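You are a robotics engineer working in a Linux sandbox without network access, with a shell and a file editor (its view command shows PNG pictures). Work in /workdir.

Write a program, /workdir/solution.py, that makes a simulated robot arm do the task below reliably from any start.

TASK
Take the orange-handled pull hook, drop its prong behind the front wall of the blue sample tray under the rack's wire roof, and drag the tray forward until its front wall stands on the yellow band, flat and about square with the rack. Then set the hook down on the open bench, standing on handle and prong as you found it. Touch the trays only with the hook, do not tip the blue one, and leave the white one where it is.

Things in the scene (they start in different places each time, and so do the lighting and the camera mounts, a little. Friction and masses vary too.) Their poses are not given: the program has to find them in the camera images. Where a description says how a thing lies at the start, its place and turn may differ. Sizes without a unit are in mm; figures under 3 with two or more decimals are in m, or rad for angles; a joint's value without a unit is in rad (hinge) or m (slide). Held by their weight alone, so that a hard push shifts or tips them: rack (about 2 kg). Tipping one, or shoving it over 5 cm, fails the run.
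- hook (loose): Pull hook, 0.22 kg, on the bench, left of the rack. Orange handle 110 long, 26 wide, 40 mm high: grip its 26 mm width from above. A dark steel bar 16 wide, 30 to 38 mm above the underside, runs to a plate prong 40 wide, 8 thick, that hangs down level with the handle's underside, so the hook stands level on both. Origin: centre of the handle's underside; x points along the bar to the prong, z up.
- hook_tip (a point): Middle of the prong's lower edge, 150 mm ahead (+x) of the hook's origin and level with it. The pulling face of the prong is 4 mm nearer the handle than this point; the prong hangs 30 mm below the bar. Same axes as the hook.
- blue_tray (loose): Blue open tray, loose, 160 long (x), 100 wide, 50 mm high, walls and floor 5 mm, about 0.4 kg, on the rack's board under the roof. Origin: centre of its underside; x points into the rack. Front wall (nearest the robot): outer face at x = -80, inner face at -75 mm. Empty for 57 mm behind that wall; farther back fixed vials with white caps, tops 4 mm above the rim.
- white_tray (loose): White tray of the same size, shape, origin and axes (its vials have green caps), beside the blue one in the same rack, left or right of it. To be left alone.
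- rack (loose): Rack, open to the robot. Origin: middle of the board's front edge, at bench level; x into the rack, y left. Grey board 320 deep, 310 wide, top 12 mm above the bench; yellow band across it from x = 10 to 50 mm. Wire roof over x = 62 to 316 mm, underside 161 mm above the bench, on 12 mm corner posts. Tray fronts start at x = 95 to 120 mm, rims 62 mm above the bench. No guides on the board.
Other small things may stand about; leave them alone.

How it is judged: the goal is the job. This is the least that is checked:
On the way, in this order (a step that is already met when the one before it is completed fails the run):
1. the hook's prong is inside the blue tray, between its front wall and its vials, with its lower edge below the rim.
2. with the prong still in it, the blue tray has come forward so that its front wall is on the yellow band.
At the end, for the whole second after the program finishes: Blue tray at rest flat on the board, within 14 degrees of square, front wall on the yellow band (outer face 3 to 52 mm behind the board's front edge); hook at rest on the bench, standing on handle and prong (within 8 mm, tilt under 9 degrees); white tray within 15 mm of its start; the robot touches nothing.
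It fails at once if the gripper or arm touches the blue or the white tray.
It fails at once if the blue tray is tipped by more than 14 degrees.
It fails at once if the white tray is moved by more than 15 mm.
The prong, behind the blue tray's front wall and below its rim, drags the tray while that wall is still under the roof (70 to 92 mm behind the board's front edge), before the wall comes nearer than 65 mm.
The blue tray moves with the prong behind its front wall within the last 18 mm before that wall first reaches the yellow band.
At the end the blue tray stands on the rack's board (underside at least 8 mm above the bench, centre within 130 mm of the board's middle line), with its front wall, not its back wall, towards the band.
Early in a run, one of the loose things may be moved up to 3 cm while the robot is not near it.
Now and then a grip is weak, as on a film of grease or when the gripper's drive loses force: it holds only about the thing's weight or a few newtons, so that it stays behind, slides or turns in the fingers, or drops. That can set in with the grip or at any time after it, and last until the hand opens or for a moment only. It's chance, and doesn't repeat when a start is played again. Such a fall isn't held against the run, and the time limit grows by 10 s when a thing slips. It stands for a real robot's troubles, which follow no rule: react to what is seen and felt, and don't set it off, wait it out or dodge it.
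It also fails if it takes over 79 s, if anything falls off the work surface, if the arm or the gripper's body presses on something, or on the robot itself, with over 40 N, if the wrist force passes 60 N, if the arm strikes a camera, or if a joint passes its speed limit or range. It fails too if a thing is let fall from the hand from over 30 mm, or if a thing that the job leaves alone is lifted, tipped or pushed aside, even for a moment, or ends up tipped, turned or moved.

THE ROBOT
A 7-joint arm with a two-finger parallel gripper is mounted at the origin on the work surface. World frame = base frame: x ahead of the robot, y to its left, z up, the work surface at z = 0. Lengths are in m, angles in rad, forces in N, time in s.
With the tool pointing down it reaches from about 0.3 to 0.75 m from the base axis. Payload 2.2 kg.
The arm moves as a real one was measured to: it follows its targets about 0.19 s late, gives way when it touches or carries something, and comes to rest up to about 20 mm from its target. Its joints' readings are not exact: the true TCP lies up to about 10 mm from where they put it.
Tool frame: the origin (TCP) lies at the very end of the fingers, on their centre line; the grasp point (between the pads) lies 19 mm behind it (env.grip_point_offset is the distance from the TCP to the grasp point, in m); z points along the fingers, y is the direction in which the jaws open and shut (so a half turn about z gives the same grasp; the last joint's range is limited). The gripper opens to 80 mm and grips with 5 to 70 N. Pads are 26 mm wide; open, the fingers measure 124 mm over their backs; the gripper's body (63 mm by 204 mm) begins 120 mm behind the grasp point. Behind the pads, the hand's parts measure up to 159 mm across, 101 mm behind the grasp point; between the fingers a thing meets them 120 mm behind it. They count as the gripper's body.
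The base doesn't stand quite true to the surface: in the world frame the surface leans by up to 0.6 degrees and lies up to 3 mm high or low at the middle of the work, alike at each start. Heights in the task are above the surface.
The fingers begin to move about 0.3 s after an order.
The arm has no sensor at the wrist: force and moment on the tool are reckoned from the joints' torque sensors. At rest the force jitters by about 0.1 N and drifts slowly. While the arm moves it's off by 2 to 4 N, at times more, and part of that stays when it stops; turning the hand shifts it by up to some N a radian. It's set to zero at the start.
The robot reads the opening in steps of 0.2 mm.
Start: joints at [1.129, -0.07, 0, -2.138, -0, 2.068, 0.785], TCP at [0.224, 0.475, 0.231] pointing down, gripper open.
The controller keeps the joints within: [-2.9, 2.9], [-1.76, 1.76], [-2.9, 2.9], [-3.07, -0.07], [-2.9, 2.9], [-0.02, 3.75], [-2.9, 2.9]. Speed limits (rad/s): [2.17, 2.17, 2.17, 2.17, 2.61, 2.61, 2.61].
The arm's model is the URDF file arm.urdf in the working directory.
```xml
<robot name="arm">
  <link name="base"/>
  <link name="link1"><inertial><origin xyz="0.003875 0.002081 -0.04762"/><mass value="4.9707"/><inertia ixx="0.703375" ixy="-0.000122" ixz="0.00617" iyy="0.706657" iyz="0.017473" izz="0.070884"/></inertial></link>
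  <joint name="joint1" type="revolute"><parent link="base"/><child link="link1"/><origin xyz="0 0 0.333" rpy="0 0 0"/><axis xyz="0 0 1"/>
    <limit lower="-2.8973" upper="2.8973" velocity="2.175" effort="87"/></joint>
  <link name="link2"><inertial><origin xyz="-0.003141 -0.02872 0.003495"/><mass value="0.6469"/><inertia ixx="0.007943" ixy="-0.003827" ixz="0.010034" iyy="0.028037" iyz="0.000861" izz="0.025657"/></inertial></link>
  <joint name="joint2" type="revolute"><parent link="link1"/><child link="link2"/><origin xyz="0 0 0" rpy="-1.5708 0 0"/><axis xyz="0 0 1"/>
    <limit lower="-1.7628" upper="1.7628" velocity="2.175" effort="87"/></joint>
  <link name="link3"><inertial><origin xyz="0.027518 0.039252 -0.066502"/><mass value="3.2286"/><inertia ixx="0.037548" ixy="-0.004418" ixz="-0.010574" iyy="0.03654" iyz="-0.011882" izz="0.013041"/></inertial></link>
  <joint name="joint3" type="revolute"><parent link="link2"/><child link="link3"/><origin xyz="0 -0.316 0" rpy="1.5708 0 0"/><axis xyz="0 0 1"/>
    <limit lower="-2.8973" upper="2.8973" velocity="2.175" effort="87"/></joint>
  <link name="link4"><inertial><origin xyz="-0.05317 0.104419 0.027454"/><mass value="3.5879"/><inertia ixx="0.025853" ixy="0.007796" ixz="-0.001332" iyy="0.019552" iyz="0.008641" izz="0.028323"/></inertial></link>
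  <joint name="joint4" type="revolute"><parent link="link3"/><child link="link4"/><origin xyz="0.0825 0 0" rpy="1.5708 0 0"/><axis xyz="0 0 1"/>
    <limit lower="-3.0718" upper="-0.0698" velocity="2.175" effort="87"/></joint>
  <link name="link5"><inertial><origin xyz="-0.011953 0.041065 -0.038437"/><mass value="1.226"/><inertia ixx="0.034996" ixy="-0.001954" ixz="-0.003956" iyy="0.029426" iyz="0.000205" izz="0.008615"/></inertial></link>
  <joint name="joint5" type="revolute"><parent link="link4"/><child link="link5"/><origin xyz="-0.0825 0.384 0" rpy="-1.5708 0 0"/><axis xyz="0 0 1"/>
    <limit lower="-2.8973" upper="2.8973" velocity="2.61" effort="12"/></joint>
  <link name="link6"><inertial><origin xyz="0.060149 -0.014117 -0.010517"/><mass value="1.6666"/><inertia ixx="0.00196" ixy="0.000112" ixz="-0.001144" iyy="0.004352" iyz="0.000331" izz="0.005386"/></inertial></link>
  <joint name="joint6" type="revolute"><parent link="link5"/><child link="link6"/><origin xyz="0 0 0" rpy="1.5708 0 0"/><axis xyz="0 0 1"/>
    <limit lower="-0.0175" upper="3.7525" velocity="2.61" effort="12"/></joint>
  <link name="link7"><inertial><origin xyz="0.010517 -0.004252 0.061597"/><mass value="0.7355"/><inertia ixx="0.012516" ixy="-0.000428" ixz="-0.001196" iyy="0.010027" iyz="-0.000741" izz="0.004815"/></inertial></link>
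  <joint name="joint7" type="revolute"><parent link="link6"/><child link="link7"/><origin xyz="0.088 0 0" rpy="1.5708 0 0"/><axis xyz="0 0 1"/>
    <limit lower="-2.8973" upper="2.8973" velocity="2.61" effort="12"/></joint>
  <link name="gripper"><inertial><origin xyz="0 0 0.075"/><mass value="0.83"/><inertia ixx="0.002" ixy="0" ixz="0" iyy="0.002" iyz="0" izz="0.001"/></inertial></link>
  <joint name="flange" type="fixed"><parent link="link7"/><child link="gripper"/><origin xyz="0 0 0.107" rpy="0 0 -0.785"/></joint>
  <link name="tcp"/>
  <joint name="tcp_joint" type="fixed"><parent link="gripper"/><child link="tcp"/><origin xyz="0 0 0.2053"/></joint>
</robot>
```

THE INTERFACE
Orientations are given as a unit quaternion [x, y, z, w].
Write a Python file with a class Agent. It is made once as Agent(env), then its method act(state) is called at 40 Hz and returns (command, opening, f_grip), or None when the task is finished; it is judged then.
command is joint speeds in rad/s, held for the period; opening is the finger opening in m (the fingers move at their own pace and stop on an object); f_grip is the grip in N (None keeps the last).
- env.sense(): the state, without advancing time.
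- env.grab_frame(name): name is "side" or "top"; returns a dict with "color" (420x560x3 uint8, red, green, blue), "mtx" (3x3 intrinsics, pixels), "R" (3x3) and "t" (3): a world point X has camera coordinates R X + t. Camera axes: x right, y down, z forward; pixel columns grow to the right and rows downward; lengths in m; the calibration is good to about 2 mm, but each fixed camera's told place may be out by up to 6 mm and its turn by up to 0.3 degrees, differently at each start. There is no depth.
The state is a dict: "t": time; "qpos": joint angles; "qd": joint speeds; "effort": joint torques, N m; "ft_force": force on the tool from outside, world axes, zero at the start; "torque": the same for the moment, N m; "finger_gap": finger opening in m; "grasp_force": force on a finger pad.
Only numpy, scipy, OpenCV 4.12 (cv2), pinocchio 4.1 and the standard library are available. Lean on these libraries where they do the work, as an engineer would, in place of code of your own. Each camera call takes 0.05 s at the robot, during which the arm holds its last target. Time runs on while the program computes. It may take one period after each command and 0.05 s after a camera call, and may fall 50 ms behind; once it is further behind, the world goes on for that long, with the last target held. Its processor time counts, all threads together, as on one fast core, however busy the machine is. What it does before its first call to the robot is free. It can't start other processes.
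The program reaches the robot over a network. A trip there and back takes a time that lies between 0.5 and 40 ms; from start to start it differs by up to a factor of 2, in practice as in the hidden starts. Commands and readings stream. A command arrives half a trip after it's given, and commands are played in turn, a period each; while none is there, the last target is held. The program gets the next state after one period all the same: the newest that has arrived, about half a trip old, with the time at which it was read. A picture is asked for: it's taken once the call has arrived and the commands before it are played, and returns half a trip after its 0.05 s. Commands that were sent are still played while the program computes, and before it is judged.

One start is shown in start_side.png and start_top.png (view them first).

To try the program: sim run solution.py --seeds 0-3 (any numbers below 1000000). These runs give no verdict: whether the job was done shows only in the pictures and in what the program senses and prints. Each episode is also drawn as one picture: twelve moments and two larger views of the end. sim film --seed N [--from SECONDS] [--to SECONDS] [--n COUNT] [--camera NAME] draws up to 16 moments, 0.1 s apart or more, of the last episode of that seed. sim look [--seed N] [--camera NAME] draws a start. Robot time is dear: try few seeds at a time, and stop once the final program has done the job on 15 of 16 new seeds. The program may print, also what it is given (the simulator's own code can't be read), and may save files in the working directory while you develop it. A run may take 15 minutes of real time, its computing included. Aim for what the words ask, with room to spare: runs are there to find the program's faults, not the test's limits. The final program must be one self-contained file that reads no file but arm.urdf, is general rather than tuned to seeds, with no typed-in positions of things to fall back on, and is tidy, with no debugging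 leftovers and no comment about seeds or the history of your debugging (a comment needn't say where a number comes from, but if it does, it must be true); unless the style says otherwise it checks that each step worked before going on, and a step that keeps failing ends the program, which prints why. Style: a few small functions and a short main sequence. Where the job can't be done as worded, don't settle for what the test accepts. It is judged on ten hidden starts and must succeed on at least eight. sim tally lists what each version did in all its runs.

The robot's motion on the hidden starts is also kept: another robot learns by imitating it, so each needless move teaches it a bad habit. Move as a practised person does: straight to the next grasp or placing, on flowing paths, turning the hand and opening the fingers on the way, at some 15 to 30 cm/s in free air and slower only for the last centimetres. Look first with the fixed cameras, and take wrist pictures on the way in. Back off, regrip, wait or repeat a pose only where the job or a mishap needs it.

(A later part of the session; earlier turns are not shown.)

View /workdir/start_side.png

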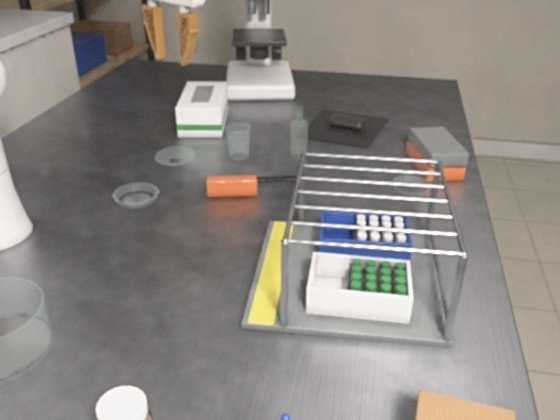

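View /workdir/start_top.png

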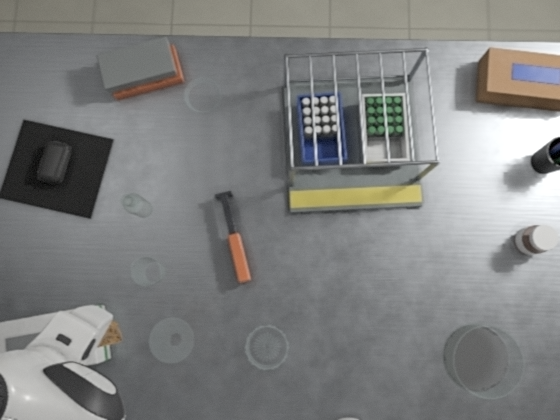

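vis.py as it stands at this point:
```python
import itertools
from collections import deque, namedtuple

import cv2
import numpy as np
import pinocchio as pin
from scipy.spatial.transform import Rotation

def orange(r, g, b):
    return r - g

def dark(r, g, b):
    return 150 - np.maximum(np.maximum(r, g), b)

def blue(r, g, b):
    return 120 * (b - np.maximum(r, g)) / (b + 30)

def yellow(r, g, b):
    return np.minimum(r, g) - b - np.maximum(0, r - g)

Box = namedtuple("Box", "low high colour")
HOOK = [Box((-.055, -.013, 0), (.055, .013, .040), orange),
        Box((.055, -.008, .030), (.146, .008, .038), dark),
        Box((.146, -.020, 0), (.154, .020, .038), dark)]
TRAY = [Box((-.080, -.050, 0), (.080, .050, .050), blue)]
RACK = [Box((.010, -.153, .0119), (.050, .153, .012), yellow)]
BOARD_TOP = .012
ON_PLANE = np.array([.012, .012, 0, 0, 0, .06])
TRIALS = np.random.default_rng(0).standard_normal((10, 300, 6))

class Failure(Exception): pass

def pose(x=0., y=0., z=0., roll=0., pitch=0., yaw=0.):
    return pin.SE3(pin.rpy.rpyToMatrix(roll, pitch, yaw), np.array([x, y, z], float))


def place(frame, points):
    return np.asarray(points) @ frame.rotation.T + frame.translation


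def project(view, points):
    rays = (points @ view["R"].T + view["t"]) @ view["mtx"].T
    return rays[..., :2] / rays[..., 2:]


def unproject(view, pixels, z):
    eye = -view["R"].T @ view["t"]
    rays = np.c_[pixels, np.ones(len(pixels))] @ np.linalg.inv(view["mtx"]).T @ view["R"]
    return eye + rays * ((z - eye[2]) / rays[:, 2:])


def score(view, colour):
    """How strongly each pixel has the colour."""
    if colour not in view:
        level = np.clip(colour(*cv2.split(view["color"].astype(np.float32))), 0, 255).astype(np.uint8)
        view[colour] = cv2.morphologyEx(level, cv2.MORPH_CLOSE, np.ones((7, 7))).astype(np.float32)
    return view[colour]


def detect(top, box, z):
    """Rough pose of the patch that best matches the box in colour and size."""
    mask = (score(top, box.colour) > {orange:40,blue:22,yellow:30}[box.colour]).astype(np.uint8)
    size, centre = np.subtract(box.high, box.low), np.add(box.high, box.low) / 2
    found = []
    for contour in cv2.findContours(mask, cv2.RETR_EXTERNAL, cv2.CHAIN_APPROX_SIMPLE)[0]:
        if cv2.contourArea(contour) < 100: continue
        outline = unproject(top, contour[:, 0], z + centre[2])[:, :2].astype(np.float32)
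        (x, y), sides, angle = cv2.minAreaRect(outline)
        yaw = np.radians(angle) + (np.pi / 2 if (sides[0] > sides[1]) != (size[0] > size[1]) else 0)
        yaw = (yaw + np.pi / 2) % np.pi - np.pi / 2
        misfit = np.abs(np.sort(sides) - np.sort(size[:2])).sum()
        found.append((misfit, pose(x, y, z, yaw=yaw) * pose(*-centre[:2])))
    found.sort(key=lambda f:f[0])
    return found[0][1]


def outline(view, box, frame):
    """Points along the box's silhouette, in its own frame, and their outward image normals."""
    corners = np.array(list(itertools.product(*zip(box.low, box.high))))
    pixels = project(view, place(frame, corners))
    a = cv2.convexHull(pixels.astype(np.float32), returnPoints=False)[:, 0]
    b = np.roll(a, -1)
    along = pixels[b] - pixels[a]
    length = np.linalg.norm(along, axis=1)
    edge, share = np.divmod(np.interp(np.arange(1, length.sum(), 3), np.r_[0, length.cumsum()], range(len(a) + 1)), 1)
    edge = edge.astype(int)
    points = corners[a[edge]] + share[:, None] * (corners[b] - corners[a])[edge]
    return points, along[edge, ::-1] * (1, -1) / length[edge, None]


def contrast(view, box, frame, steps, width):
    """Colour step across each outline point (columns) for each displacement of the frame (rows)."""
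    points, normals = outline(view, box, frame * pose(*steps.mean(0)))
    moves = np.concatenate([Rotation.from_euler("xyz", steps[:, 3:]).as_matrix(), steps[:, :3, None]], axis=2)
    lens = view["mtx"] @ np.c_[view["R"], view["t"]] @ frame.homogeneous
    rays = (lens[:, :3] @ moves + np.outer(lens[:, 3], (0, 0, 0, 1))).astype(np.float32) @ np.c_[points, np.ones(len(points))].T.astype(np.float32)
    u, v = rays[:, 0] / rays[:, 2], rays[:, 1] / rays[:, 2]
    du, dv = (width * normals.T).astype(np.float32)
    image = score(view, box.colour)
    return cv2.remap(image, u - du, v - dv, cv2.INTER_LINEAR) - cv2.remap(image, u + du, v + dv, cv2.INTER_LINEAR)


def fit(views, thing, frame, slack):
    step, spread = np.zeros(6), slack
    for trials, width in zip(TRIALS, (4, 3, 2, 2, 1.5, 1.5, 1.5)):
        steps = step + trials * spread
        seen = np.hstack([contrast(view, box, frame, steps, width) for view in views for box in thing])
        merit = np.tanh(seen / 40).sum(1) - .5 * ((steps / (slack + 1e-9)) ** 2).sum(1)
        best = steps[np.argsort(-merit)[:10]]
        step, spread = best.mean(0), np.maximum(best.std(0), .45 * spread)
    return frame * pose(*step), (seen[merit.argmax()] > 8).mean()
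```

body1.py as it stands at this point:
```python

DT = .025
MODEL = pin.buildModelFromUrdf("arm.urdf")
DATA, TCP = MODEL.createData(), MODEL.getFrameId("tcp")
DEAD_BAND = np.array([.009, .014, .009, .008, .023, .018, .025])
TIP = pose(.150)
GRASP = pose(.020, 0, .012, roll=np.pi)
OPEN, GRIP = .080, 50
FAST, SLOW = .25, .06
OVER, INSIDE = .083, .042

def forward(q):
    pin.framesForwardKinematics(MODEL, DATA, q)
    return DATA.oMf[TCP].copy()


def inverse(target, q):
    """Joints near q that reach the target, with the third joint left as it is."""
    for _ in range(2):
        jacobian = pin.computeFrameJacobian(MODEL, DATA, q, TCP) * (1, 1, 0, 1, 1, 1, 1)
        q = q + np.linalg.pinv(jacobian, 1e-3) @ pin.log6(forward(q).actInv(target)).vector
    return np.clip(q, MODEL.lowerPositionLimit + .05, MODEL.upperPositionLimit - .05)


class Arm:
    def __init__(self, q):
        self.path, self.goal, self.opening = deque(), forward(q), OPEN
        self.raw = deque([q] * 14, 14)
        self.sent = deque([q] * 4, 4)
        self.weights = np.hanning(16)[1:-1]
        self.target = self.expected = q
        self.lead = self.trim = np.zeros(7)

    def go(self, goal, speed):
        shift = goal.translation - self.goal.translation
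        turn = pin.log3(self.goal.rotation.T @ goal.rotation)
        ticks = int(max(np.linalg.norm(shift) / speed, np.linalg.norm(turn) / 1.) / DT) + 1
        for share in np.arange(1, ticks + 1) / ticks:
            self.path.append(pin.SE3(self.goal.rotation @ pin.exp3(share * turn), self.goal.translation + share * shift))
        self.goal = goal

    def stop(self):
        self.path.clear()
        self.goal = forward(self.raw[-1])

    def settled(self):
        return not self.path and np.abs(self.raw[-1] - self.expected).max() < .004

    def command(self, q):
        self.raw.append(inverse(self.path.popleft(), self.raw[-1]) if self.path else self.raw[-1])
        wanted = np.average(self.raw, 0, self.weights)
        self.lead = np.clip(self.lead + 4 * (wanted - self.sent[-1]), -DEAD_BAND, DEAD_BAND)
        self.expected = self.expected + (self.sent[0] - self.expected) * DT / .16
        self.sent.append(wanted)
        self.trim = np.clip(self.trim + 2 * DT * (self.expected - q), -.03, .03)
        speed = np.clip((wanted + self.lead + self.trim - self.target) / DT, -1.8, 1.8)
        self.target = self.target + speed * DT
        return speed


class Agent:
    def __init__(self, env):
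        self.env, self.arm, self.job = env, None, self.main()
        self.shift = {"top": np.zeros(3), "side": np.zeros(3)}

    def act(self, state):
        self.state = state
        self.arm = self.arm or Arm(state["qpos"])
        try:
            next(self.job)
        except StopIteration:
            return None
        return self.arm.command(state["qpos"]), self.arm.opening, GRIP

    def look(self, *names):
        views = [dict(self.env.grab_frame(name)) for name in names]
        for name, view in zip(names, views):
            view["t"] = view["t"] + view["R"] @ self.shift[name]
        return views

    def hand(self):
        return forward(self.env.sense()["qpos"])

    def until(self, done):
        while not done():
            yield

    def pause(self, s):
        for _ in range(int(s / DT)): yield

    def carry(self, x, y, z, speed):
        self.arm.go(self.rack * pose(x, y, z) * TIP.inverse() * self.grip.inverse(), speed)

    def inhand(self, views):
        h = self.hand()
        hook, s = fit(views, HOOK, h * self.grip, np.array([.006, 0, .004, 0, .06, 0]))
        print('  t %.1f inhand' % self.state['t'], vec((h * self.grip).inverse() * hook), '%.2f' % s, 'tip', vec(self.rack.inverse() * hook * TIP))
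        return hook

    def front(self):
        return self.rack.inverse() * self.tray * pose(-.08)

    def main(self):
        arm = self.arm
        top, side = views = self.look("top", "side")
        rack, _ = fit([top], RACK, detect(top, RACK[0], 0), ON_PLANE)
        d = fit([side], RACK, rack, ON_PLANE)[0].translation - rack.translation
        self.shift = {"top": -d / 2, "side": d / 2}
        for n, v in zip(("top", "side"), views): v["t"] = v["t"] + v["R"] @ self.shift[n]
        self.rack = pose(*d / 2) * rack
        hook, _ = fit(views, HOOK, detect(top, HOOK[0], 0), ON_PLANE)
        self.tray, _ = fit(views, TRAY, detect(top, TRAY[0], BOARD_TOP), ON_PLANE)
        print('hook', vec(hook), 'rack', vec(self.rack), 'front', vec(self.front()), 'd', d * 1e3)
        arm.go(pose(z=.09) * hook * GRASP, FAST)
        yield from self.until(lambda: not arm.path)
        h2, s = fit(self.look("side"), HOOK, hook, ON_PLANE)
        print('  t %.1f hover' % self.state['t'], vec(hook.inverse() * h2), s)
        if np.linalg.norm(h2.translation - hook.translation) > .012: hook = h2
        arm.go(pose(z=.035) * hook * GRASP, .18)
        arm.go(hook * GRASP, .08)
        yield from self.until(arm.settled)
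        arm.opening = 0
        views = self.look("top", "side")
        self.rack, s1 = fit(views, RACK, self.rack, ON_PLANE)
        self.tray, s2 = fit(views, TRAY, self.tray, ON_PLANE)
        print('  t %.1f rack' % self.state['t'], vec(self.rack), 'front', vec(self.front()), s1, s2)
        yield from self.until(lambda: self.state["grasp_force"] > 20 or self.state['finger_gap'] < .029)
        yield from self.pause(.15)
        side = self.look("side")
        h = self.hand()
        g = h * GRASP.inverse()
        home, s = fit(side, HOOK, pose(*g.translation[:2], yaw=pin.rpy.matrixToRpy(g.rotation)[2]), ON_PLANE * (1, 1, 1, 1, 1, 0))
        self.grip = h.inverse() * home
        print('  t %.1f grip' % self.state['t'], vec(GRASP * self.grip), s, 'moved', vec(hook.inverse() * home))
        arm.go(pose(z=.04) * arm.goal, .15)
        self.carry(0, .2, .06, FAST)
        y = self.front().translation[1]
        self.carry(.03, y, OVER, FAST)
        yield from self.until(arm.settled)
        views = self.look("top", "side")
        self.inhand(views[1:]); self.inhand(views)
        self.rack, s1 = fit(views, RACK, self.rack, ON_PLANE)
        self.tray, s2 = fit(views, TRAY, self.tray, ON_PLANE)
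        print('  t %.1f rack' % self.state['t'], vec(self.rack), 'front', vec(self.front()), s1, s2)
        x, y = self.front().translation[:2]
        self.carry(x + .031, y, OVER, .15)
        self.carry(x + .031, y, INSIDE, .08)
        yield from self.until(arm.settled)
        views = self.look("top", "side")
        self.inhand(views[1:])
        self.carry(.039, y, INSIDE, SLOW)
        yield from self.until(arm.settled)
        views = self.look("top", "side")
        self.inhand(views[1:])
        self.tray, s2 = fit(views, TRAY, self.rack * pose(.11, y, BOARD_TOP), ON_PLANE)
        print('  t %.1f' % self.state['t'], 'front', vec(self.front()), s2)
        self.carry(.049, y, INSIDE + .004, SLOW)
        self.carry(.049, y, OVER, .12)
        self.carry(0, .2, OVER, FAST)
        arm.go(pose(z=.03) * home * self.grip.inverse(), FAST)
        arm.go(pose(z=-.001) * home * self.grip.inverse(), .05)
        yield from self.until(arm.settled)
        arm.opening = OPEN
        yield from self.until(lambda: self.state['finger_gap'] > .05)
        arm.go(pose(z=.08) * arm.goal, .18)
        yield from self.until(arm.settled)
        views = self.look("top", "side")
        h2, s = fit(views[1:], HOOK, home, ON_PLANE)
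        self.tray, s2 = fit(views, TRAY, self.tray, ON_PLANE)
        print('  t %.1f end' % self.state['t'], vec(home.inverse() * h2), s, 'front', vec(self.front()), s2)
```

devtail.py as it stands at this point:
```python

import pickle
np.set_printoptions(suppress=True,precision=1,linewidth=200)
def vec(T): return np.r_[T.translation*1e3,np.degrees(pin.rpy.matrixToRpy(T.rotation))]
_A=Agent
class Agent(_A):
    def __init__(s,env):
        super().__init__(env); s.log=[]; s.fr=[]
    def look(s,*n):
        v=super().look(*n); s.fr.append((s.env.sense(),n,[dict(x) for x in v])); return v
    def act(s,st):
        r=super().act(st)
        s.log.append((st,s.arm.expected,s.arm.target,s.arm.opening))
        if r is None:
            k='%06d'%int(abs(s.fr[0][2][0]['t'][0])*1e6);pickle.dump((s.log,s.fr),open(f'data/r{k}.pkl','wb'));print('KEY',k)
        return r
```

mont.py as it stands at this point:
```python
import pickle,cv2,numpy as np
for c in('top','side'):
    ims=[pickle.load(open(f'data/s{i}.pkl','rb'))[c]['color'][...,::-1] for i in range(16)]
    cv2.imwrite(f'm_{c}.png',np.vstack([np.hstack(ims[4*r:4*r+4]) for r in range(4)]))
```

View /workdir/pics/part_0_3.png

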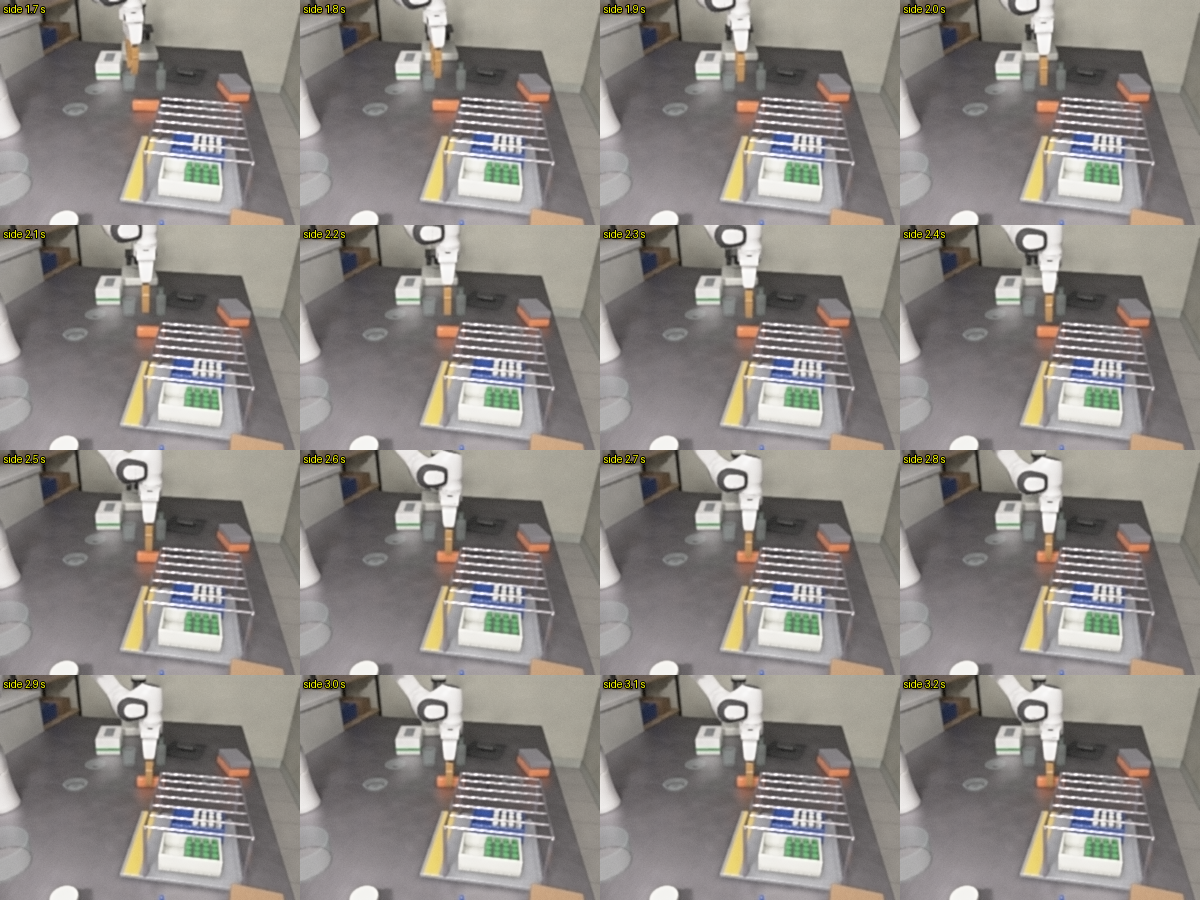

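```bash
cd /workdir; cat > solution.py <<'E'
"""Drag the blue tray onto the yellow band with the pull hook, then put the hook back.

Things are located by fitting their outlines to the two fixed cameras. The job is a
generator that is resumed once per control period, while `Arm` plays the queued path.
"""
import itertools
from collections import deque, namedtuple

import cv2
import numpy as np
import pinocchio as pin
from scipy.spatial.transform import Rotation


class Mishap(Exception):
    """A step did not work: the hook is put down and the job taken up again."""


# ---------------------------------------------------------------- geometry

def pose(x=0., y=0., z=0., roll=0., pitch=0., yaw=0.):
    return pin.SE3(pin.rpy.rpyToMatrix(roll, pitch, yaw), np.array([x, y, z], float))


def coords(frame):
    """x, y, z, roll, pitch, yaw."""
    return np.r_[frame.translation, pin.rpy.matrixToRpy(frame.rotation)]


def on_bench(frame, pitch=0.):
    x, y, *_, yaw = coords(frame)
    return pose(x, y, pitch=pitch, yaw=yaw)


def distance(a, b):
    return np.linalg.norm(a.translation - b.translation)


def project(view, points):
    rays = (points @ view["R"].T + view["t"]) @ view["mtx"].T
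    return rays[:, :2] / rays[:, 2:]


def unproject(view, pixels, z):
    """World x and y of pixels that show things at height z."""
    eye = -view["R"].T @ view["t"]
    rays = np.c_[pixels, np.ones(len(pixels))] @ np.linalg.inv(view["mtx"]).T @ view["R"]
    return (eye + rays * (z - eye[2]) / rays[:, 2:])[:, :2]


# ---------------------------------------------------------------- vision

COLOURS = {
    "orange": lambda r, g, b: r - g,
    "dark": lambda r, g, b: 150 - np.maximum(np.maximum(r, g), b),
    "blue": lambda r, g, b: 120 * (b - np.maximum(r, g)) / (b + 30),
    "yellow": lambda r, g, b: np.minimum(r, g) - b - np.maximum(0, r - g),
}
Box = namedtuple("Box", "low high colour")
# The hook's frame is at its heel (the handle's rear lower edge), the tray's under its front face.
HOOK = [Box((0, -.013, 0), (.110, .013, .040), "orange"),
        Box((.110, -.008, .030), (.201, .008, .038), "dark"),
        Box((.201, -.020, 0), (.209, .020, .038), "dark")]
TRAY = [Box((0, -.050, 0), (.160, .050, .050), "blue")]
RACK = [Box((.010, -.153, .0119), (.050, .153, .012), "yellow")]
TIP = pose(.205)
BOARD_TOP = .012
TRIALS = np.random.default_rng(0).standard_normal((7, 300, 6))


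def score(view, colour):
    """How strongly each pixel has the colour, with the roof's wires closed over."""
    if colour not in view:
        level = COLOURS[colour](*cv2.split(view["color"].astype(np.float32)))
        level = np.clip(level, 0, 255).astype(np.uint8)
        view[colour] = cv2.morphologyEx(level, cv2.MORPH_CLOSE, np.ones((7, 7))).astype(np.float32)
    return view[colour]


def outline(view, box, frame):
    """Points along a box's silhouette, in its own frame, and their outward image normals."""
    corners = np.array(list(itertools.product(*zip(box.low, box.high))))
    pixels = project(view, corners @ frame.rotation.T + frame.translation)
    start = cv2.convexHull(pixels.astype(np.float32), returnPoints=False)[:, 0]
    end = np.roll(start, -1)
    along = pixels[end] - pixels[start]
    length = np.linalg.norm(along, axis=1)
    stops = np.r_[0, length.cumsum()]
    edge, share = np.divmod(np.interp(np.arange(1, stops[-1], 3), stops, range(len(stops))), 1)
    edge = edge.astype(int)
    points = corners[start[edge]] + share[:, None] * (corners[end] - corners[start])[edge]
    return points, along[edge, ::-1] * (1, -1) / length[edge, None]


def contrast(view, box, frame, steps, width):
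    """Colour step across each outline point (columns) for each displacement of the frame (rows)."""
    points, normals = outline(view, box, frame * pose(*steps.mean(0)))
    lens = view["mtx"] @ np.c_[view["R"], view["t"]] @ frame.homogeneous
    turned = (lens[:, :3] @ Rotation.from_euler("xyz", steps[:, 3:]).as_matrix()).astype(np.float32)
    shifted = (steps[:, :3] @ lens[:, :3].T + lens[:, 3]).astype(np.float32)
    rays = turned @ points.T.astype(np.float32) + shifted[:, :, None]
    u, v = rays[:, 0] / rays[:, 2], rays[:, 1] / rays[:, 2]
    du, dv = (width * normals.T).astype(np.float32)
    image = score(view, box.colour)
    return (cv2.remap(image, u - du, v - dv, cv2.INTER_LINEAR)
            - cv2.remap(image, u + du, v + dv, cv2.INTER_LINEAR))


def fit(views, thing, guess, x=.014, y=.014, z=0, pitch=0, yaw=.06, pivot=(0, 0, 0)):
    """Best pose within the given spreads of the guess, and the share of its outline that is seen."""
    thing = [Box(np.subtract(b.low, pivot), np.subtract(b.high, pivot), b.colour) for b in thing]
    frame, prior = guess * pose(*pivot), np.array([x, y, z, 0, pitch, yaw]) + 1e-9
    step, spread = np.zeros(6), prior
    for trials, width in zip(TRIALS, (4, 3, 2, 2, 1.5, 1.5, 1.5)):
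        steps = step + trials * spread
        seen = np.hstack([contrast(view, box, frame, steps, width) for view in views for box in thing])
        merit = np.tanh(seen / 40).sum(1) - .5 * ((steps / prior) ** 2).sum(1)
        best = steps[np.argsort(-merit)[:10]]
        step, spread = best.mean(0), np.maximum(best.std(0), .45 * spread)
    return frame * pose(*step) * pose(*pivot).inverse(), (seen[merit.argmax()] > 8).mean()


def patches(top, box, level):
    """Rough poses, one for each patch of the box's colour and about its size."""
    size, centre = np.subtract(box.high, box.low)[:2], np.add(box.high, box.low) / 2
    mask = (score(top, box.colour) > level).astype(np.uint8)
    for contour in cv2.findContours(mask, cv2.RETR_EXTERNAL, cv2.CHAIN_APPROX_SIMPLE)[0]:
        middle, sides, angle = cv2.minAreaRect(unproject(top, contour[:, 0], centre[2]).astype(np.float32))
        if np.abs(np.sort(sides) - np.sort(size)).sum() < .3 * size.sum():
            angle += 90 * ((sides[0] > sides[1]) != (size[0] > size[1]))
            yield pose(*middle, yaw=np.radians((angle + 90) % 180 - 90)) * pose(*-centre[:2])


def best_fit(top, thing, guesses, name):
    found, seen = max((fit([top], thing, g) for g in guesses), key=lambda f: f[1], default=(None, 0))
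    if seen < .4:
        raise Mishap(f"the {name} is not to be seen")
    return found


def find_rack(top):
    return best_fit(top, RACK, patches(top, RACK[0], 30), "yellow band")


def find_hook(top):
    ends = (pose(), pose(HOOK[0].high[0], yaw=np.pi))
    return best_fit(top, HOOK, [p * end for p in patches(top, HOOK[0], 40) for end in ends], "hook")


def find_tray(top, rack):
    points = unproject(top, np.argwhere(score(top, "blue") > 30)[:, ::-1], .04)
    points = (points - rack.translation[:2]) @ rack.rotation[:2, :2]
    points = points[(np.abs(points - (.16, 0)) < (.18, .16)).all(1)]
    guesses = []
    if len(points) > 100:
        x, y = np.percentile(points, (1, 99), axis=0).mean(0)
        guesses = [rack * pose(x - TRAY[0].high[0] / 2, y, BOARD_TOP)]
    return best_fit(top, TRAY, guesses, "blue tray")


# ---------------------------------------------------------------- arm

DT = .025
MODEL = pin.buildModelFromUrdf("arm.urdf")
DATA, TCP = MODEL.createData(), MODEL.getFrameId("tcp")
DELAY = .175                                                      # s, from order to reading
DRAG = np.array([.07, .135, .10, .135, .07, .07, .07])            # s, further lag of each joint
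DEAD_BAND = np.array([.008, .012, .009, .009, .023, .022, .016])  # rad, lost to friction
BLEND = np.hanning(16)[1:-1]
TURN_RATE = 1.


def forward(q):
    pin.framesForwardKinematics(MODEL, DATA, q)
    return DATA.oMf[TCP].copy()


def inverse(target, q):
    """Joints near q that reach the target, with the third joint left as it is."""
    for _ in range(2):
        jacobian = pin.computeFrameJacobian(MODEL, DATA, q, TCP) * (1, 1, 0, 1, 1, 1, 1)
        q = q + np.linalg.pinv(jacobian, 1e-3) @ pin.log6(forward(q).actInv(target)).vector
    return np.clip(q, MODEL.lowerPositionLimit + .07, MODEL.upperPositionLimit - .07)


class Arm:
    """Plays straight moves with rounded corners and makes up for the joints' lag and friction."""

    def __init__(self, q):
        self.target, self.lead, self.trim = q, np.zeros(7), np.zeros(7)
        self.hold(q)

    def hold(self, q):
        self.path, self.goal, self.expected = deque(), forward(q), q
        self.recent = deque([q] * len(BLEND), len(BLEND))
        self.sent = deque([(-np.inf, q)])

    def brake(self):
        self.path.clear()
        self.goal = forward(self.recent[-1])

    def go(self, goal, speed):
        start, self.goal = self.goal, goal
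        turn = pin.log3(start.rotation.T @ goal.rotation)
        ticks = int(max(distance(start, goal) / speed, np.linalg.norm(turn) / TURN_RATE) / DT) + 1
        for share in np.arange(1, ticks + 1) / ticks:
            self.path.append(pin.SE3(start.rotation @ pin.exp3(share * turn),
                                     (1 - share) * start.translation + share * goal.translation))

    def within(self, margin):
        return not self.path and distance(forward(self.expected), self.goal) < margin

    def command(self, t, q):
        self.recent.append(inverse(self.path.popleft(), self.recent[-1]) if self.path else self.recent[-1])
        wanted = np.average(self.recent, 0, BLEND)
        change = wanted - self.sent[-1][1]
        self.sent.append((t, wanted))
        while self.sent[1][0] < t - DELAY + DT / 2:
            self.sent.popleft()
        self.expected = self.sent[0][1]
        self.lead = np.clip(self.lead + 4 * change, -DEAD_BAND, DEAD_BAND)
        self.trim = np.clip(self.trim + 1.5 * DT * (self.expected - q), -.03, .03)
        speed = np.clip((wanted + DRAG * change / DT + self.lead + self.trim - self.target) / DT, -1.6, 1.6)
        self.target = self.target + speed * DT
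        return speed


# ---------------------------------------------------------------- job

FAST, BRISK, SLOW = .24, .15, .06   # m/s
OPEN, FIRM, LIGHT = .080, 50, 8     # m, N, N
GRASP_X, GRASP_Z = .070, .014       # the TCP's place on the handle
PADS = (GRASP_X, 0, .030)           # the point the hook turns about when it slips
# Places of the prong's tip in the rack's frame:
CARRY_Z, OVER_Z, INSIDE_Z = .050, .084, .044
CLEAR_X, CLEAR_Y = -.015, .210      # in front of the board, and left of it
DROP_IN, HOOKED = .027, .009        # behind the tray's front face: when lowered, when pulling
BAND_X = .030                       # where that face is to stand
HAND_MAX_X = .040                   # the TCP stays this side of the roof
ATTEMPTS = 5


class Agent:
    def __init__(self, env):
        self.env, self.job = env, self.main()
        self.state = self.arm = self.lookout = None
        self.opening, self.force, self.holding = OPEN, FIRM, False
        self.upward = deque(maxlen=3)
        self.camera_shift = {"top": np.zeros(3), "side": np.zeros(3)}
        self.rack = self.tray = self.hook = self.home = None
        self.grip = self.grasp_pose(pose()).inverse()

    def act(self, state):
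        self.state = state
        self.upward.append(state["ft_force"][2])
        if self.arm is None:
            self.arm, self.lookout = Arm(state["qpos"]), forward(state["qpos"])
        try:
            next(self.job)
        except StopIteration:
            return None
        return self.arm.command(state["t"], state["qpos"]), self.opening, self.force

    def main(self):
        for attempt in range(ATTEMPTS):
            try:
                if attempt:
                    yield from self.recover()
                if self.hook is None:
                    self.survey()
                yield from self.reach()
                yield from self.grasp()
                if not self.delivered():
                    yield from self.hook_in()
                    yield from self.pull()
                yield from self.put_back()
                print("Done: the tray is on the band and the hook stands on the bench.")
                return
            except Mishap as mishap:
                print(f"{self.state['t']:.1f} s: {mishap}")
        print(f"Giving up after {ATTEMPTS} attempts.")

    # What is seen and felt

    def shifted(self, view):
        return dict(view, t=view["told"] + view["R"] @ self.camera_shift[view["name"]])

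    def look(self, name):
        view = self.env.grab_frame(name)
        return self.shifted(dict(view, name=name, told=view["t"]))

    def hand(self):
        return forward(self.env.sense()["qpos"])

    def in_rack(self, frame):
        return coords(self.rack.actInv(frame))

    def survey(self):
        """Find everything afresh; the cameras are made to agree, half each, on the band's place."""
        top, side = self.look("top"), self.look("side")
        rack = find_rack(top)
        half = (fit([side], RACK, rack)[0].translation - rack.translation) / 2
        self.camera_shift["top"] -= half
        self.camera_shift["side"] += half
        top, side = views = self.shifted(top), self.shifted(side)
        self.rack = pose(*half) * rack
        self.tray = fit(views, TRAY, find_tray(top, self.rack), x=.006, y=.006)[0]
        hook = find_hook(top)
        self.hook = fit(views, HOOK, hook, pitch=.12 if self.over_board(hook) else 0)[0]
        if self.home is None:
            self.home = self.hook

    def track_tray(self, views):
        self.tray, seen = fit(views, TRAY, self.tray, x=.03, y=.012, yaw=.05)
        if seen < .3:
            raise Mishap("the blue tray is lost from sight")

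    def track_hook(self, *views):
        """Check that the hook still sits in the fingers as it was taken; return how it sits."""
        hand = self.hand()
        hook, seen = fit(views, HOOK, hand * self.grip, x=.012, y=.006, z=.003, pitch=.15, yaw=0, pivot=PADS)
        slip = coords((hand * self.grip * pose(*PADS)).actInv(hook * pose(*PADS)))
        if seen < .35 or np.linalg.norm(slip[:3]) > .016 or abs(slip[4]) > .1:
            raise Mishap("the hook has slipped in the fingers")
        return hand.actInv(hook)

    def over_board(self, hook):
        x, y = self.in_rack(hook * TIP)[:2]
        return x > CLEAR_X + .008 and abs(y) < CLEAR_Y - .02

    def hooked(self, hook):
        x, y, z = self.tray.actInv(hook * TIP).translation
        return 0 < x < .065 and abs(y) < .04 and z < .048

    def delivered(self):
        x, *_, yaw = self.in_rack(self.tray)
        return abs(x - BAND_X) < .017 and abs(yaw) < .2

    # Moves

    def wait(self, done):
        """Let time pass until done, and feel for a collision or a failing grip meanwhile."""
        while not done():
            if np.linalg.norm(self.state["ft_force"]) > 25:
                self.arm.hold(self.state["qpos"])
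                raise Mishap("the hand has run into something")
            if self.holding and self.state["finger_gap"] < .020:
                raise Mishap("the hook has left the fingers")
            if self.holding and self.state["grasp_force"] < FIRM / 4:
                raise Mishap("the grip has gone weak")
            yield

    def arrive(self, margin=.003):
        yield from self.wait(lambda: self.arm.within(margin))

    def lower(self, goal, speed, margin=.001):
        """Go down to the goal; stop and return False if something is in the way."""
        limit = np.mean(self.upward) + 6
        self.arm.go(goal, speed)
        yield from self.wait(lambda: self.arm.within(margin) or np.mean(self.upward) > limit)
        if np.mean(self.upward) > limit:
            self.arm.hold(self.state["qpos"])
            return False
        return True

    def steer(self, x, y, z, speed):
        """Queue a move of the prong's tip in the rack's frame, with the hook level and square."""
        self.arm.go(self.rack * pose(x, y, z) * (self.grip * TIP).inverse(), speed)

    def travel(self, goal):
        """Queue a carry of the hook to a pose, round the rack's left front corner if that is between."""
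        start, end = self.in_rack(self.arm.goal * self.grip * TIP), self.in_rack(goal * TIP)
        if (start[1] - CLEAR_Y) * (end[1] - CLEAR_Y) < 0:
            corner = start + (end - start) * (CLEAR_Y - start[1]) / (end[1] - start[1])
            corner[0], corner[2] = min(corner[0], CLEAR_X), max(start[2], CARRY_Z)
            self.arm.go(self.rack * pose(*corner) * (self.grip * TIP).inverse(), FAST)
        self.arm.go(goal * self.grip.inverse(), FAST)

    def grasp_pose(self, hook):
        """The hand on the handle: farther back if the tray stands too deep for the usual grip."""
        extra = 0 if self.tray is None else np.clip(self.in_rack(self.tray)[0] - .135, 0, .045)
        return hook * pose(GRASP_X - extra, 0, GRASP_Z, roll=np.pi)

    # Steps of the job

    def reach(self):
        """Bring the open fingers just above the handle and see whether it is still there."""
        above = pose(z=.05) * self.grasp_pose(self.hook)
        away = np.linalg.norm((above.translation - self.arm.goal.translation)[:2])
        self.arm.go(pose(z=min(away, .05)) * above, FAST)
        self.arm.go(above, BRISK)
        yield from self.arrive(.03)
        propped = self.over_board(self.hook)
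        spread = dict(y=.002, pitch=.12, yaw=0) if propped else {}
        hook, seen = fit([self.look("side")], HOOK, on_bench(self.hook), **spread)
        if seen < .5:
            self.hook = None
            raise Mishap("the hook is not where it was")
        if propped or distance(hook, self.hook) > .008:
            self.hook = hook
            self.arm.go(pose(z=.045) * self.grasp_pose(hook), BRISK)

    def grasp(self):
        """Close on the handle and measure how it sits; the rack is checked while the fingers move."""
        if not (yield from self.lower(self.grasp_pose(self.hook), .09, margin=.012)):
            raise Mishap("the fingers came down on something")
        self.opening, self.force, deadline = 0, FIRM, self.state["t"] + 2
        yield from self.arrive(.001)
        views = self.look("top"), self.look("side")
        if not self.over_board(self.hook):
            self.rack = fit(views, RACK, self.rack)[0]
        self.track_tray(views)
        yield from self.wait(lambda: self.state["grasp_force"] > FIRM / 2 or self.state["t"] > deadline)
        side, hand = self.look("side"), self.hand()
        guess = on_bench(hand * self.grasp_pose(pose()).inverse(), coords(self.hook)[4])
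        self.hook = fit([side], HOOK, guess, x=.01, y=.005, yaw=0)[0]
        self.grip = hand.actInv(self.hook)
        if not .020 < self.env.sense()["finger_gap"] < .030:
            raise Mishap("the fingers have not closed on the handle's width")
        self.holding = True

    def lift(self):
        """Raise the hook clear of the bench or the tray and see that it has come along."""
        hook = self.arm.goal * self.grip
        if self.over_board(hook):
            x, y, z = self.in_rack(hook * TIP)[:3]
            if self.hooked(hook):
                x = max(x, self.in_rack(self.tray)[0] + HOOKED + .008)
                self.steer(x, y, z + .004, SLOW)
            self.steer(x, y, OVER_Z, BRISK)
            yield from self.arrive(.008)
        else:
            self.arm.go(pose(z=CARRY_Z) * self.arm.goal, BRISK)
            yield from self.arrive(.025)
        self.track_hook(self.look("side"))

    def hook_in(self):
        """Carry the prong over the tray's front wall and lower it behind that wall."""
        if self.hooked(self.hook):
            self.steer(*self.in_rack(self.hook * TIP)[:2], INSIDE_Z, SLOW)
            return
        yield from self.lift()
        height = OVER_Z if self.over_board(self.hook) else CARRY_Z + .01
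        self.travel(self.rack * pose(CLEAR_X, self.in_rack(self.tray)[1], height) * TIP.inverse())
        yield from self.arrive(.006)
        views = self.look("top"), self.look("side")
        self.grip = self.track_hook(*views)
        self.rack = fit(views, RACK, self.rack)[0]
        self.track_tray(views)
        x, y = self.in_rack(self.tray * pose(DROP_IN))[:2]
        if x - (self.grip * TIP).translation[0] > HAND_MAX_X:
            raise Mishap("the grip is too near the prong to reach the tray")
        self.steer(x - DROP_IN - .05, y, OVER_Z, BRISK)
        self.steer(x, y, OVER_Z, BRISK)
        self.steer(x, y, INSIDE_Z, .08)
        yield from self.arrive(.005)
        if not self.hooked(self.hand() * self.track_hook(self.look("side"))):
            raise Mishap("the prong is not in the tray")

    def pull(self):
        x, y = self.in_rack(self.tray)[:2]
        self.tray = self.rack * pose((x + BAND_X) / 2, y, BOARD_TOP)  # middle of the next search
        self.steer(BAND_X + HOOKED, y, INSIDE_Z, .07)
        yield from self.arrive(.002)
        side = self.look("side")
        self.track_hook(side)
        self.track_tray([self.look("top"), side])
        if not self.delivered():
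            raise Mishap("the tray does not stand square on the band")

    def set_down(self, goal):
        """Lower the hook until it stands and let go; if it lands early, let it level in a light grip."""
        self.holding = False
        if not (yield from self.lower(goal, SLOW)) and distance(self.arm.goal, goal) > .008:
            self.force, loosened = LIGHT, self.state["t"] + .4
            yield from self.wait(lambda: self.state["t"] > loosened)
            yield from self.lower(goal, SLOW)
        self.hook = on_bench(self.hand() * self.grip)
        yield from self.release()

    def release(self):
        self.opening, deadline = OPEN, self.state["t"] + 1.5
        yield from self.wait(lambda: self.state["finger_gap"] > .045 or self.state["t"] > deadline)

    def put_back(self):
        yield from self.lift()
        self.travel(pose(z=CARRY_Z) * self.home)
        self.arm.go(pose(z=.02) * self.home * self.grip.inverse(), BRISK)
        yield from self.wait(lambda: not self.arm.path)
        yield from self.set_down(pose(z=-.002) * self.home * self.grip.inverse())
        self.arm.go(pose(z=.07) * self.arm.goal, BRISK)
        yield from self.arrive(.002)
        side = self.look("side")
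        if fit([side], HOOK, self.hook)[1] < .5:
            self.hook = None
            raise Mishap("the hook does not stand where it was put")
        self.track_tray([self.look("top"), side])
        if not self.delivered():
            raise Mishap("the tray has left the band")

    def recover(self):
        """Stop, put the hook down if it is still held, and clear the view if its place is in doubt."""
        was_holding, self.holding = self.holding, False
        if was_holding:
            self.hook = on_bench(self.hand() * self.grip)
        self.arm.brake()
        for _ in range(len(BLEND)):
            yield
        if was_holding and self.state["finger_gap"] > .020:
            heel = (self.arm.goal * self.grip).translation[2]
            yield from self.set_down(pose(z=-heel) * self.arm.goal)
        else:
            yield from self.release()
            if was_holding and self.over_board(self.hook):
                self.hook = None
        height = .12 if self.hook is None else .06
        self.arm.go(pose(z=max(0, height - self.arm.goal.translation[2])) * self.arm.goal, BRISK)
        if self.hook is None:
            self.arm.go(self.lookout, FAST)
            yield from self.arrive()
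E
cat > devtail.py <<'E'

import pickle,traceback
np.set_printoptions(suppress=True,precision=1,linewidth=200)
def vec(T): return np.r_[T.translation*1e3,np.degrees(pin.rpy.matrixToRpy(T.rotation))]
_A=Agent;_fit=fit;ME=[]
def fit(views,thing,guess,**k):
    r=_fit(views,thing,guess,**k)
    if ME and ME[0].hook is not None:
        s=ME[0];nm='hook' if thing is HOOK else 'tray' if thing is TRAY else 'rack';p=pose(*k.get('pivot',(0,0,0)))
        print('  %5.1f'%s.state['t'],nm,len(views),'d',vec((guess*p).actInv(r[0]*p))[[0,1,2,4,5]],'%.2f'%r[1],'at',vec(s.rack.actInv(r[0]*TIP if nm=='hook' else r[0]))[[0,1,2,4,5]])
    return r
class Agent(_A):
    def __init__(s,env):
        super().__init__(env); s.log=[]; s.fr=[]; ME.append(s)
    def look(s,n):
        v=super().look(n); s.fr.append((s.env.sense(),n,[dict(v)])); return v
    def act(s,st):
        try: r=super().act(st)
        except Exception: print(traceback.format_exc()); r=None
        s.log.append((st,s.arm.expected,s.arm.target,s.opening))
        if r is None:
            k='%06d'%int(abs(s.fr[0][2][0]['t'][0])*1e6);pickle.dump((s.log,s.fr),open(f'data/r{k}.pkl','wb'));print('KEY',k)
        return r
E
cat > t3.py <<'E'
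import pickle,time,solution as S,numpy as np
np.set_printoptions(suppress=True,precision=1,linewidth=200)
for i in range(16):
    f=pickle.load(open(f'data/s{i}.pkl','rb'))
    class Env:
        def grab_frame(s,n): return f[n]
    a=S.Agent(Env());t=time.process_time();a.survey();t=time.process_time()-t
    top=a.look('top');v=lambda T:(a.in_rack(T)*np.r_[[1e3]*3,[57.3]*3])[[0,1,5]]
    T0=a.tray;e=[]
    for dx in(-.06,-.04,.04,.06):
        a.tray=T0*S.pose(dx,.005);a.track_tray([top,a.look('side')]);e.append(S.distance(a.tray,T0)*1e3)
    print(i,v(a.hook),v(T0),len(list(S.patches(top,S.HOOK[0],40))),'%.2f'%t,np.array(e))
E
OMP_NUM_THREADS=1 python3 t3.py
```

```text
0 [-261.5  378.    46.4] [111.1  69.    3. ] 1 0.30 [1.9 0.2 2.3 2.4]
1 [-125.4  288.9   10.4] [109.9  67.4  -0. ] 1 0.29 [0.7 0.6 0.7 0.4]
2 [-241.6  184.7   29.6] [102.4  71.8  -1.9] 1 0.28 [0.2 0.3 0.2 0.7]
3 [-76.4 368.1   7.7] [112.9  63.4  -0.7] 1 0.28 [0.1 0.1 0.1 0.2]
4 [-131.3  170.    35.7] [116.5  76.5  -1.2] 1 0.29 [1.1 1.3 0.5 1.1]
5 [-184.1  340.6   21.4] [ 98.6 -70.5  -2.9] 1 0.28 [0.3 0.2 0.2 0.2]
Traceback (most recent call last):
  File "/workdir/t3.py", line 7, in <module>
    a=S.Agent(Env());t=time.process_time();a.survey();t=time.process_time()-t
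                                           ~~~~~~~~^^
  File "/workdir/solution.py", line 307, in survey
    self.tray = fit(views, TRAY, find_tray(top, self.rack), x=.006, y=.006)[0]
                                 ~~~~~~~~~^^^^^^^^^^^^^^^^
  File "/workdir/solution.py", line 158, in find_tray
    return best_fit(top, TRAY, guesses, "blue tray")
  File "/workdir/solution.py", line 137, in best_fit
    raise Mishap(f"the {name} is not to be seen")
solution.Mishap: the blue tray is not to be seen
```

```bash
cd /workdir; cat > t4.py <<'E'
import pickle,solution as S,numpy as np,cv2
np.set_printoptions(suppress=True,precision=1,linewidth=200)
ims=[]
for i in range(16):
    top=pickle.load(open(f'data/s{i}.pkl','rb'))['top'];rack=S.find_rack(top);o=[]
    for th in(20,30,40):
        p=S.unproject(top,np.argwhere(S.score(top,'blue')>th)[:,::-1],.04);p=(p-rack.translation[:2])@rack.rotation[:2,:2];p=p[(abs(p-(.16,0))<(.18,.16)).all(1)]
        lo,hi=np.percentile(p,(1,99),axis=0);x,y=(lo+hi)/2;T,s=S.fit([top],S.TRAY,rack*S.pose(x-.08,y,.012));o+=[(hi-lo)*1e3,S.coords(rack.actInv(T))[:2]*1e3,round(s,2)]
    print(i,*o)
    u,v=S.project(top,(rack*S.pose(.16)).translation[None])[0].astype(int)
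    ims.append(np.hstack([top['color'][v-70:v+70,u-80:u+80,::-1],cv2.cvtColor(np.clip(S.score(top,'blue')*4,0,255).astype(np.uint8),8)[v-70:v+70,u-80:u+80]]))
cv2.imwrite('z.png',cv2.resize(np.vstack([np.hstack(ims[i:i+4]) for i in range(0,16,4)]),None,fx=1.5,fy=1.5))
E
python3 t4.py
```

View /workdir/z.png

```text
0 [165.1 107.5] [114.   70.6] 0.61 [157.6  84.8] [113.9  70.9] 0.62 [43.3 78.8] [69.1 71.1] 0.23
1 [168.5 103.8] [110.4  66.9] 0.99 [150.8  93.4] [110.3  66.9] 0.99 [41.6 86.6] [86.7 68. ] 0.55
2 [158.8 111.5] [103.1  71.2] 0.75 [151.  100.7] [102.9  71.2] 0.75 [43.3 69.2] [102.2  71.3] 0.73
3 [166.2 109.9] [113.8  66.5] 0.88 [151.3  85.4] [113.9  67. ] 0.82 [34.  77.9] [78.8 65.4] 0.44
4 [166.8 105.7] [116.3  76.4] 0.8 [148.9  88.5] [116.3  76.6] 0.79 [37.5 53.3] [115.5  75.2] 0.73
5 [163.9 105. ] [ 99.1 -66.4] 0.69 [154.3  95.6] [ 98.4 -66.8] 0.69 [56.3 87.2] [ 71.  -67.1] 0.44
Traceback (most recent call last):
  File "/workdir/t4.py", line 8, in <module>
    lo,hi=np.percentile(p,(1,99),axis=0);x,y=(lo+hi)/2;T,s=S.fit([top],S.TRAY,rack*S.pose(x-.08,y,.012));o+=[(hi-lo)*1e3,S.coords(rack.actInv(T))[:2]*1e3,round(s,2)]
          ~~~~~~~~~~~~~^^^^^^^^^^^^^^^^^
IndexError: index -1 is out of bounds for axis 0 with size 0
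```

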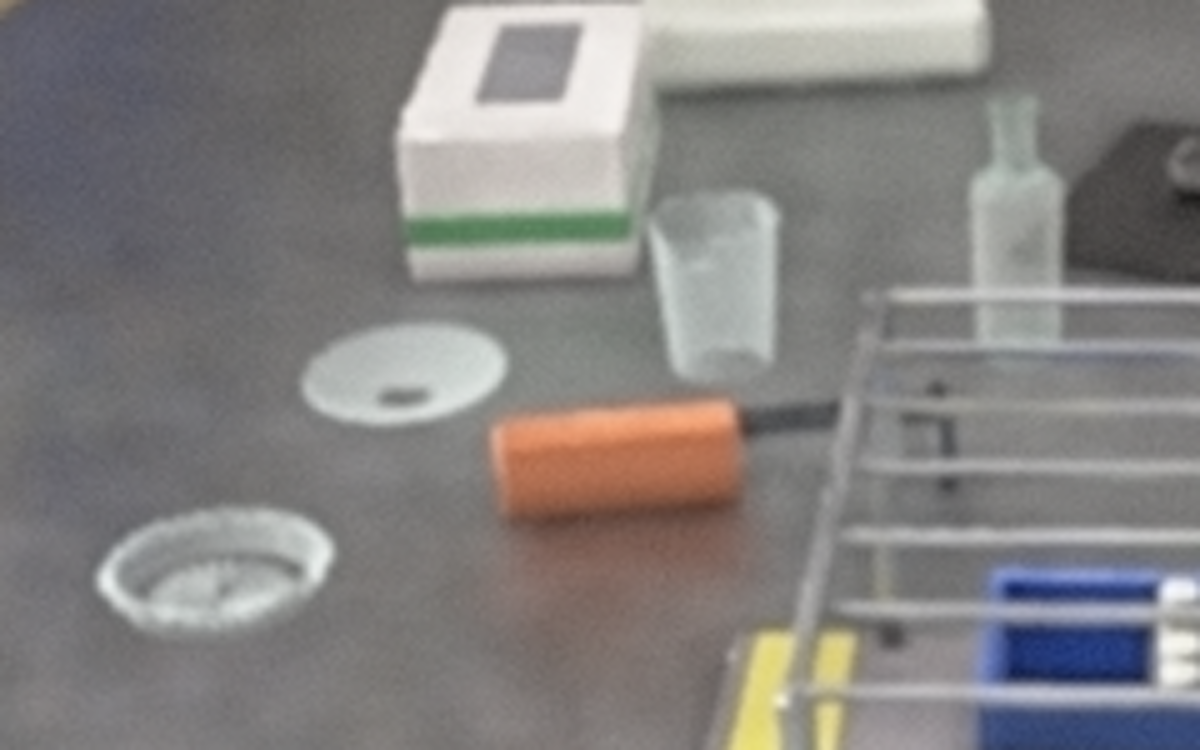

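```bash
cd /workdir; python3 - <<'E'
s=open('solution.py').read()
a=s.index('def best_fit');b=s.index('# ---------------------------------------------------------------- arm')
s=s[:a]+'''def best_fit(views, thing, guesses, name, **spreads):
    fits = [fit(views, thing, guess, **spreads) for guess in guesses]
    found, seen = max(fits, key=lambda f: f[1], default=(None, 0))
    if seen < .3:
        raise Mishap(f"the {name} is not to be seen")
    return found


def find_rack(top):
    return best_fit([top], RACK, patches(top, RACK[0]), "yellow band")


def find_hook(top):
    ends = pose(), pose(HOOK[0].high[0], yaw=np.pi)
    return best_fit([top], HOOK, [p * end for p in patches(top, HOOK[0]) for end in ends], "hook")


def find_tray(top, side, rack):
    """Start from the middle of whatever is bluest over the board."""
    grid = np.mgrid[0:.32:.004, -.155:.155:.004, .04:.041].reshape(3, -1).T
    pixels = project(top, grid @ rack.rotation.T + rack.translation).astype(np.float32)
    level = cv2.remap(score(top, "blue"), pixels[None], None, cv2.INTER_LINEAR)[0]
    x, y, _ = np.percentile(grid[level >= .55 * np.percentile(level, 99)], (2, 98), axis=0).mean(0)
    return track_tray([top, side], rack * pose(x - TRAY[0].high[0] / 2, y, BOARD_TOP))


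def track_tray(views, guess):
    return best_fit(views, TRAY, [guess], "blue tray", x=.03, y=.012, yaw=.05)


'''+s[b:]
s=s.replace('''def patches(top, box, level):''','def patches(top, box):')
a=s.index('    mask = (score(top, box.colour) > level)');b=s.index('def best_fit')
s=s[:a]+'''    level = score(top, box.colour)
    mask = (level > .5 * level.max()).astype(np.uint8)
    for contour in cv2.findContours(mask, cv2.RETR_EXTERNAL, cv2.CHAIN_APPROX_SIMPLE)[0]:
        middle, sides, angle = cv2.minAreaRect(unproject(top, contour[:, 0], centre[2]).astype(np.float32))
        if np.abs(np.sort(sides) - np.sort(size)).sum() < .3 * size.sum():
            angle += 90 * ((sides[0] > sides[1]) != (size[0] > size[1]))
            yield pose(*middle, yaw=np.radians((angle + 90) % 180 - 90)) * pose(*-centre[:2])


'''+s[b:]
s=s.replace("fit(views, TRAY, find_tray(top, self.rack), x=.006, y=.006)[0]","find_tray(top, side, self.rack)")
a=s.index('    def track_tray(self');b=s.index('    def track_hook')
s=s[:a]+s[b:]
s=s.replace('self.track_tray(views)','self.tray = track_tray(views, self.tray)')
s=s.replace('''        self.tray = self.rack * pose((x + BAND_X) / 2, y, BOARD_TOP)  # middle of the next search
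''','''        self.tray = self.rack * pose((x + BAND_X) / 2, y, BOARD_TOP)  # from now on: here, give or take
''').replace('self.track_tray([self.look("top"), side])','self.tray = track_tray([self.look("top"), side], self.tray)')
open('solution.py','w').write(s)
s=open('t3.py').read()
s=s.replace("a.tray=T0*S.pose(dx,.005);a.track_tray([top,a.look('side')])","a.tray=S.track_tray([top,a.look('side')],T0*S.pose(dx,.005))").replace("S.HOOK[0],40","S.HOOK[0]").replace("np.array(e))","np.array(e),[(S.score(top,c).max()) for c in ('orange','yellow')],round(S.fit([top,a.look('side')],S.TRAY,T0)[1],2))")
open('t3.py','w').write(s)
E
OMP_NUM_THREADS=1 python3 t3.py | sed 's/np.float32//g'
```

```text
0 [-261.6  378.    46.4] [111.   69.8   2.4] 1 0.25 [1.1 0.8 0.7 3.3] [(62.0), (61.0)] 0.47
1 [-125.5  288.9   10.5] [110.1  67.8  -0.3] 1 0.27 [0.9 0.2 0.4 0.7] [(71.0), (67.0)] 0.76
2 [-241.5  184.8   29.6] [102.4  71.8  -1.8] 1 0.24 [0.2 0.2 0.2 0.3] [(66.0), (49.0)] 0.49
3 [-76.5 368.3   7.6] [112.6  61.    0.1] 1 0.24 [0.2 0.3 2.  0.2] [(67.0), (47.0)] 0.57
4 [-131.2  170.1   35.6] [116.6  76.3  -1.2] 1 0.27 [1.3 1.4 1.  1.3] [(71.0), (51.0)] 0.72
5 [-184.1  340.6   21.5] [ 98.5 -71.7  -2.3] 1 0.28 [0.7 0.7 0.7 0.7] [(76.0), (51.0)] 0.83
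6 [-166.5  379.1    7.7] [119.4 -70.3  -1.2] 1 0.25 [0.3 0.3 0.3 0.2] [(56.0), (48.0)] 0.91
7 [-126.   313.8   36.5] [117.5  67.3   1.4] 1 0.23 [0.7 0.3 0.1 0.2] [(65.0), (60.0)] 0.71
8 [-116.6  283.6   -6.5] [118.1 -73.   -1. ] 1 0.25 [0.6 0.7 0.6 0.7] [(63.0), (61.0)] 0.88
9 [-88.9 311.5  -4.7] [115.8 -69.5   1.8] 1 0.25 [1.3 1.1 1.1 1.2] [(72.0), (44.0)] 0.97
10 [-152.9  347.     8.7] [108.2  70.6   2.6] 1 0.24 [2.6 2.3 2.2 2.6] [(63.0), (72.0)] 0.61
11 [-161.7  245.5   32.5] [ 99.4 -64.5  -1.8] 1 0.28 [0.2 0.2 0.3 0.3] [(66.0), (71.0)] 0.94
12 [-180.1  218.2   19.9] [118.7  75.8  -0.8] 1 0.28 [1.3 1.4 1.1 1. ] [(65.0), (72.0)] 0.63
13 [-129.2  298.4   14.9] [120.4  81.6  -2.9] 1 0.24 [1.7 1.7 1.6 1.6] [(55.0), (44.0)] 0.72
14 [-120.7  317.9    3. ] [111.9 -74.3   1. ] 1 0.25 [0.1 0.  0.1 0.2] [(72.0), (49.0)] 1.0
15 [-182.3  371.8   23.6] [110.6 -76.8  -1. ] 1 0.27 [0.7 0.8 0.6 0.6] [(67.0), (64.0)] 0.85
```

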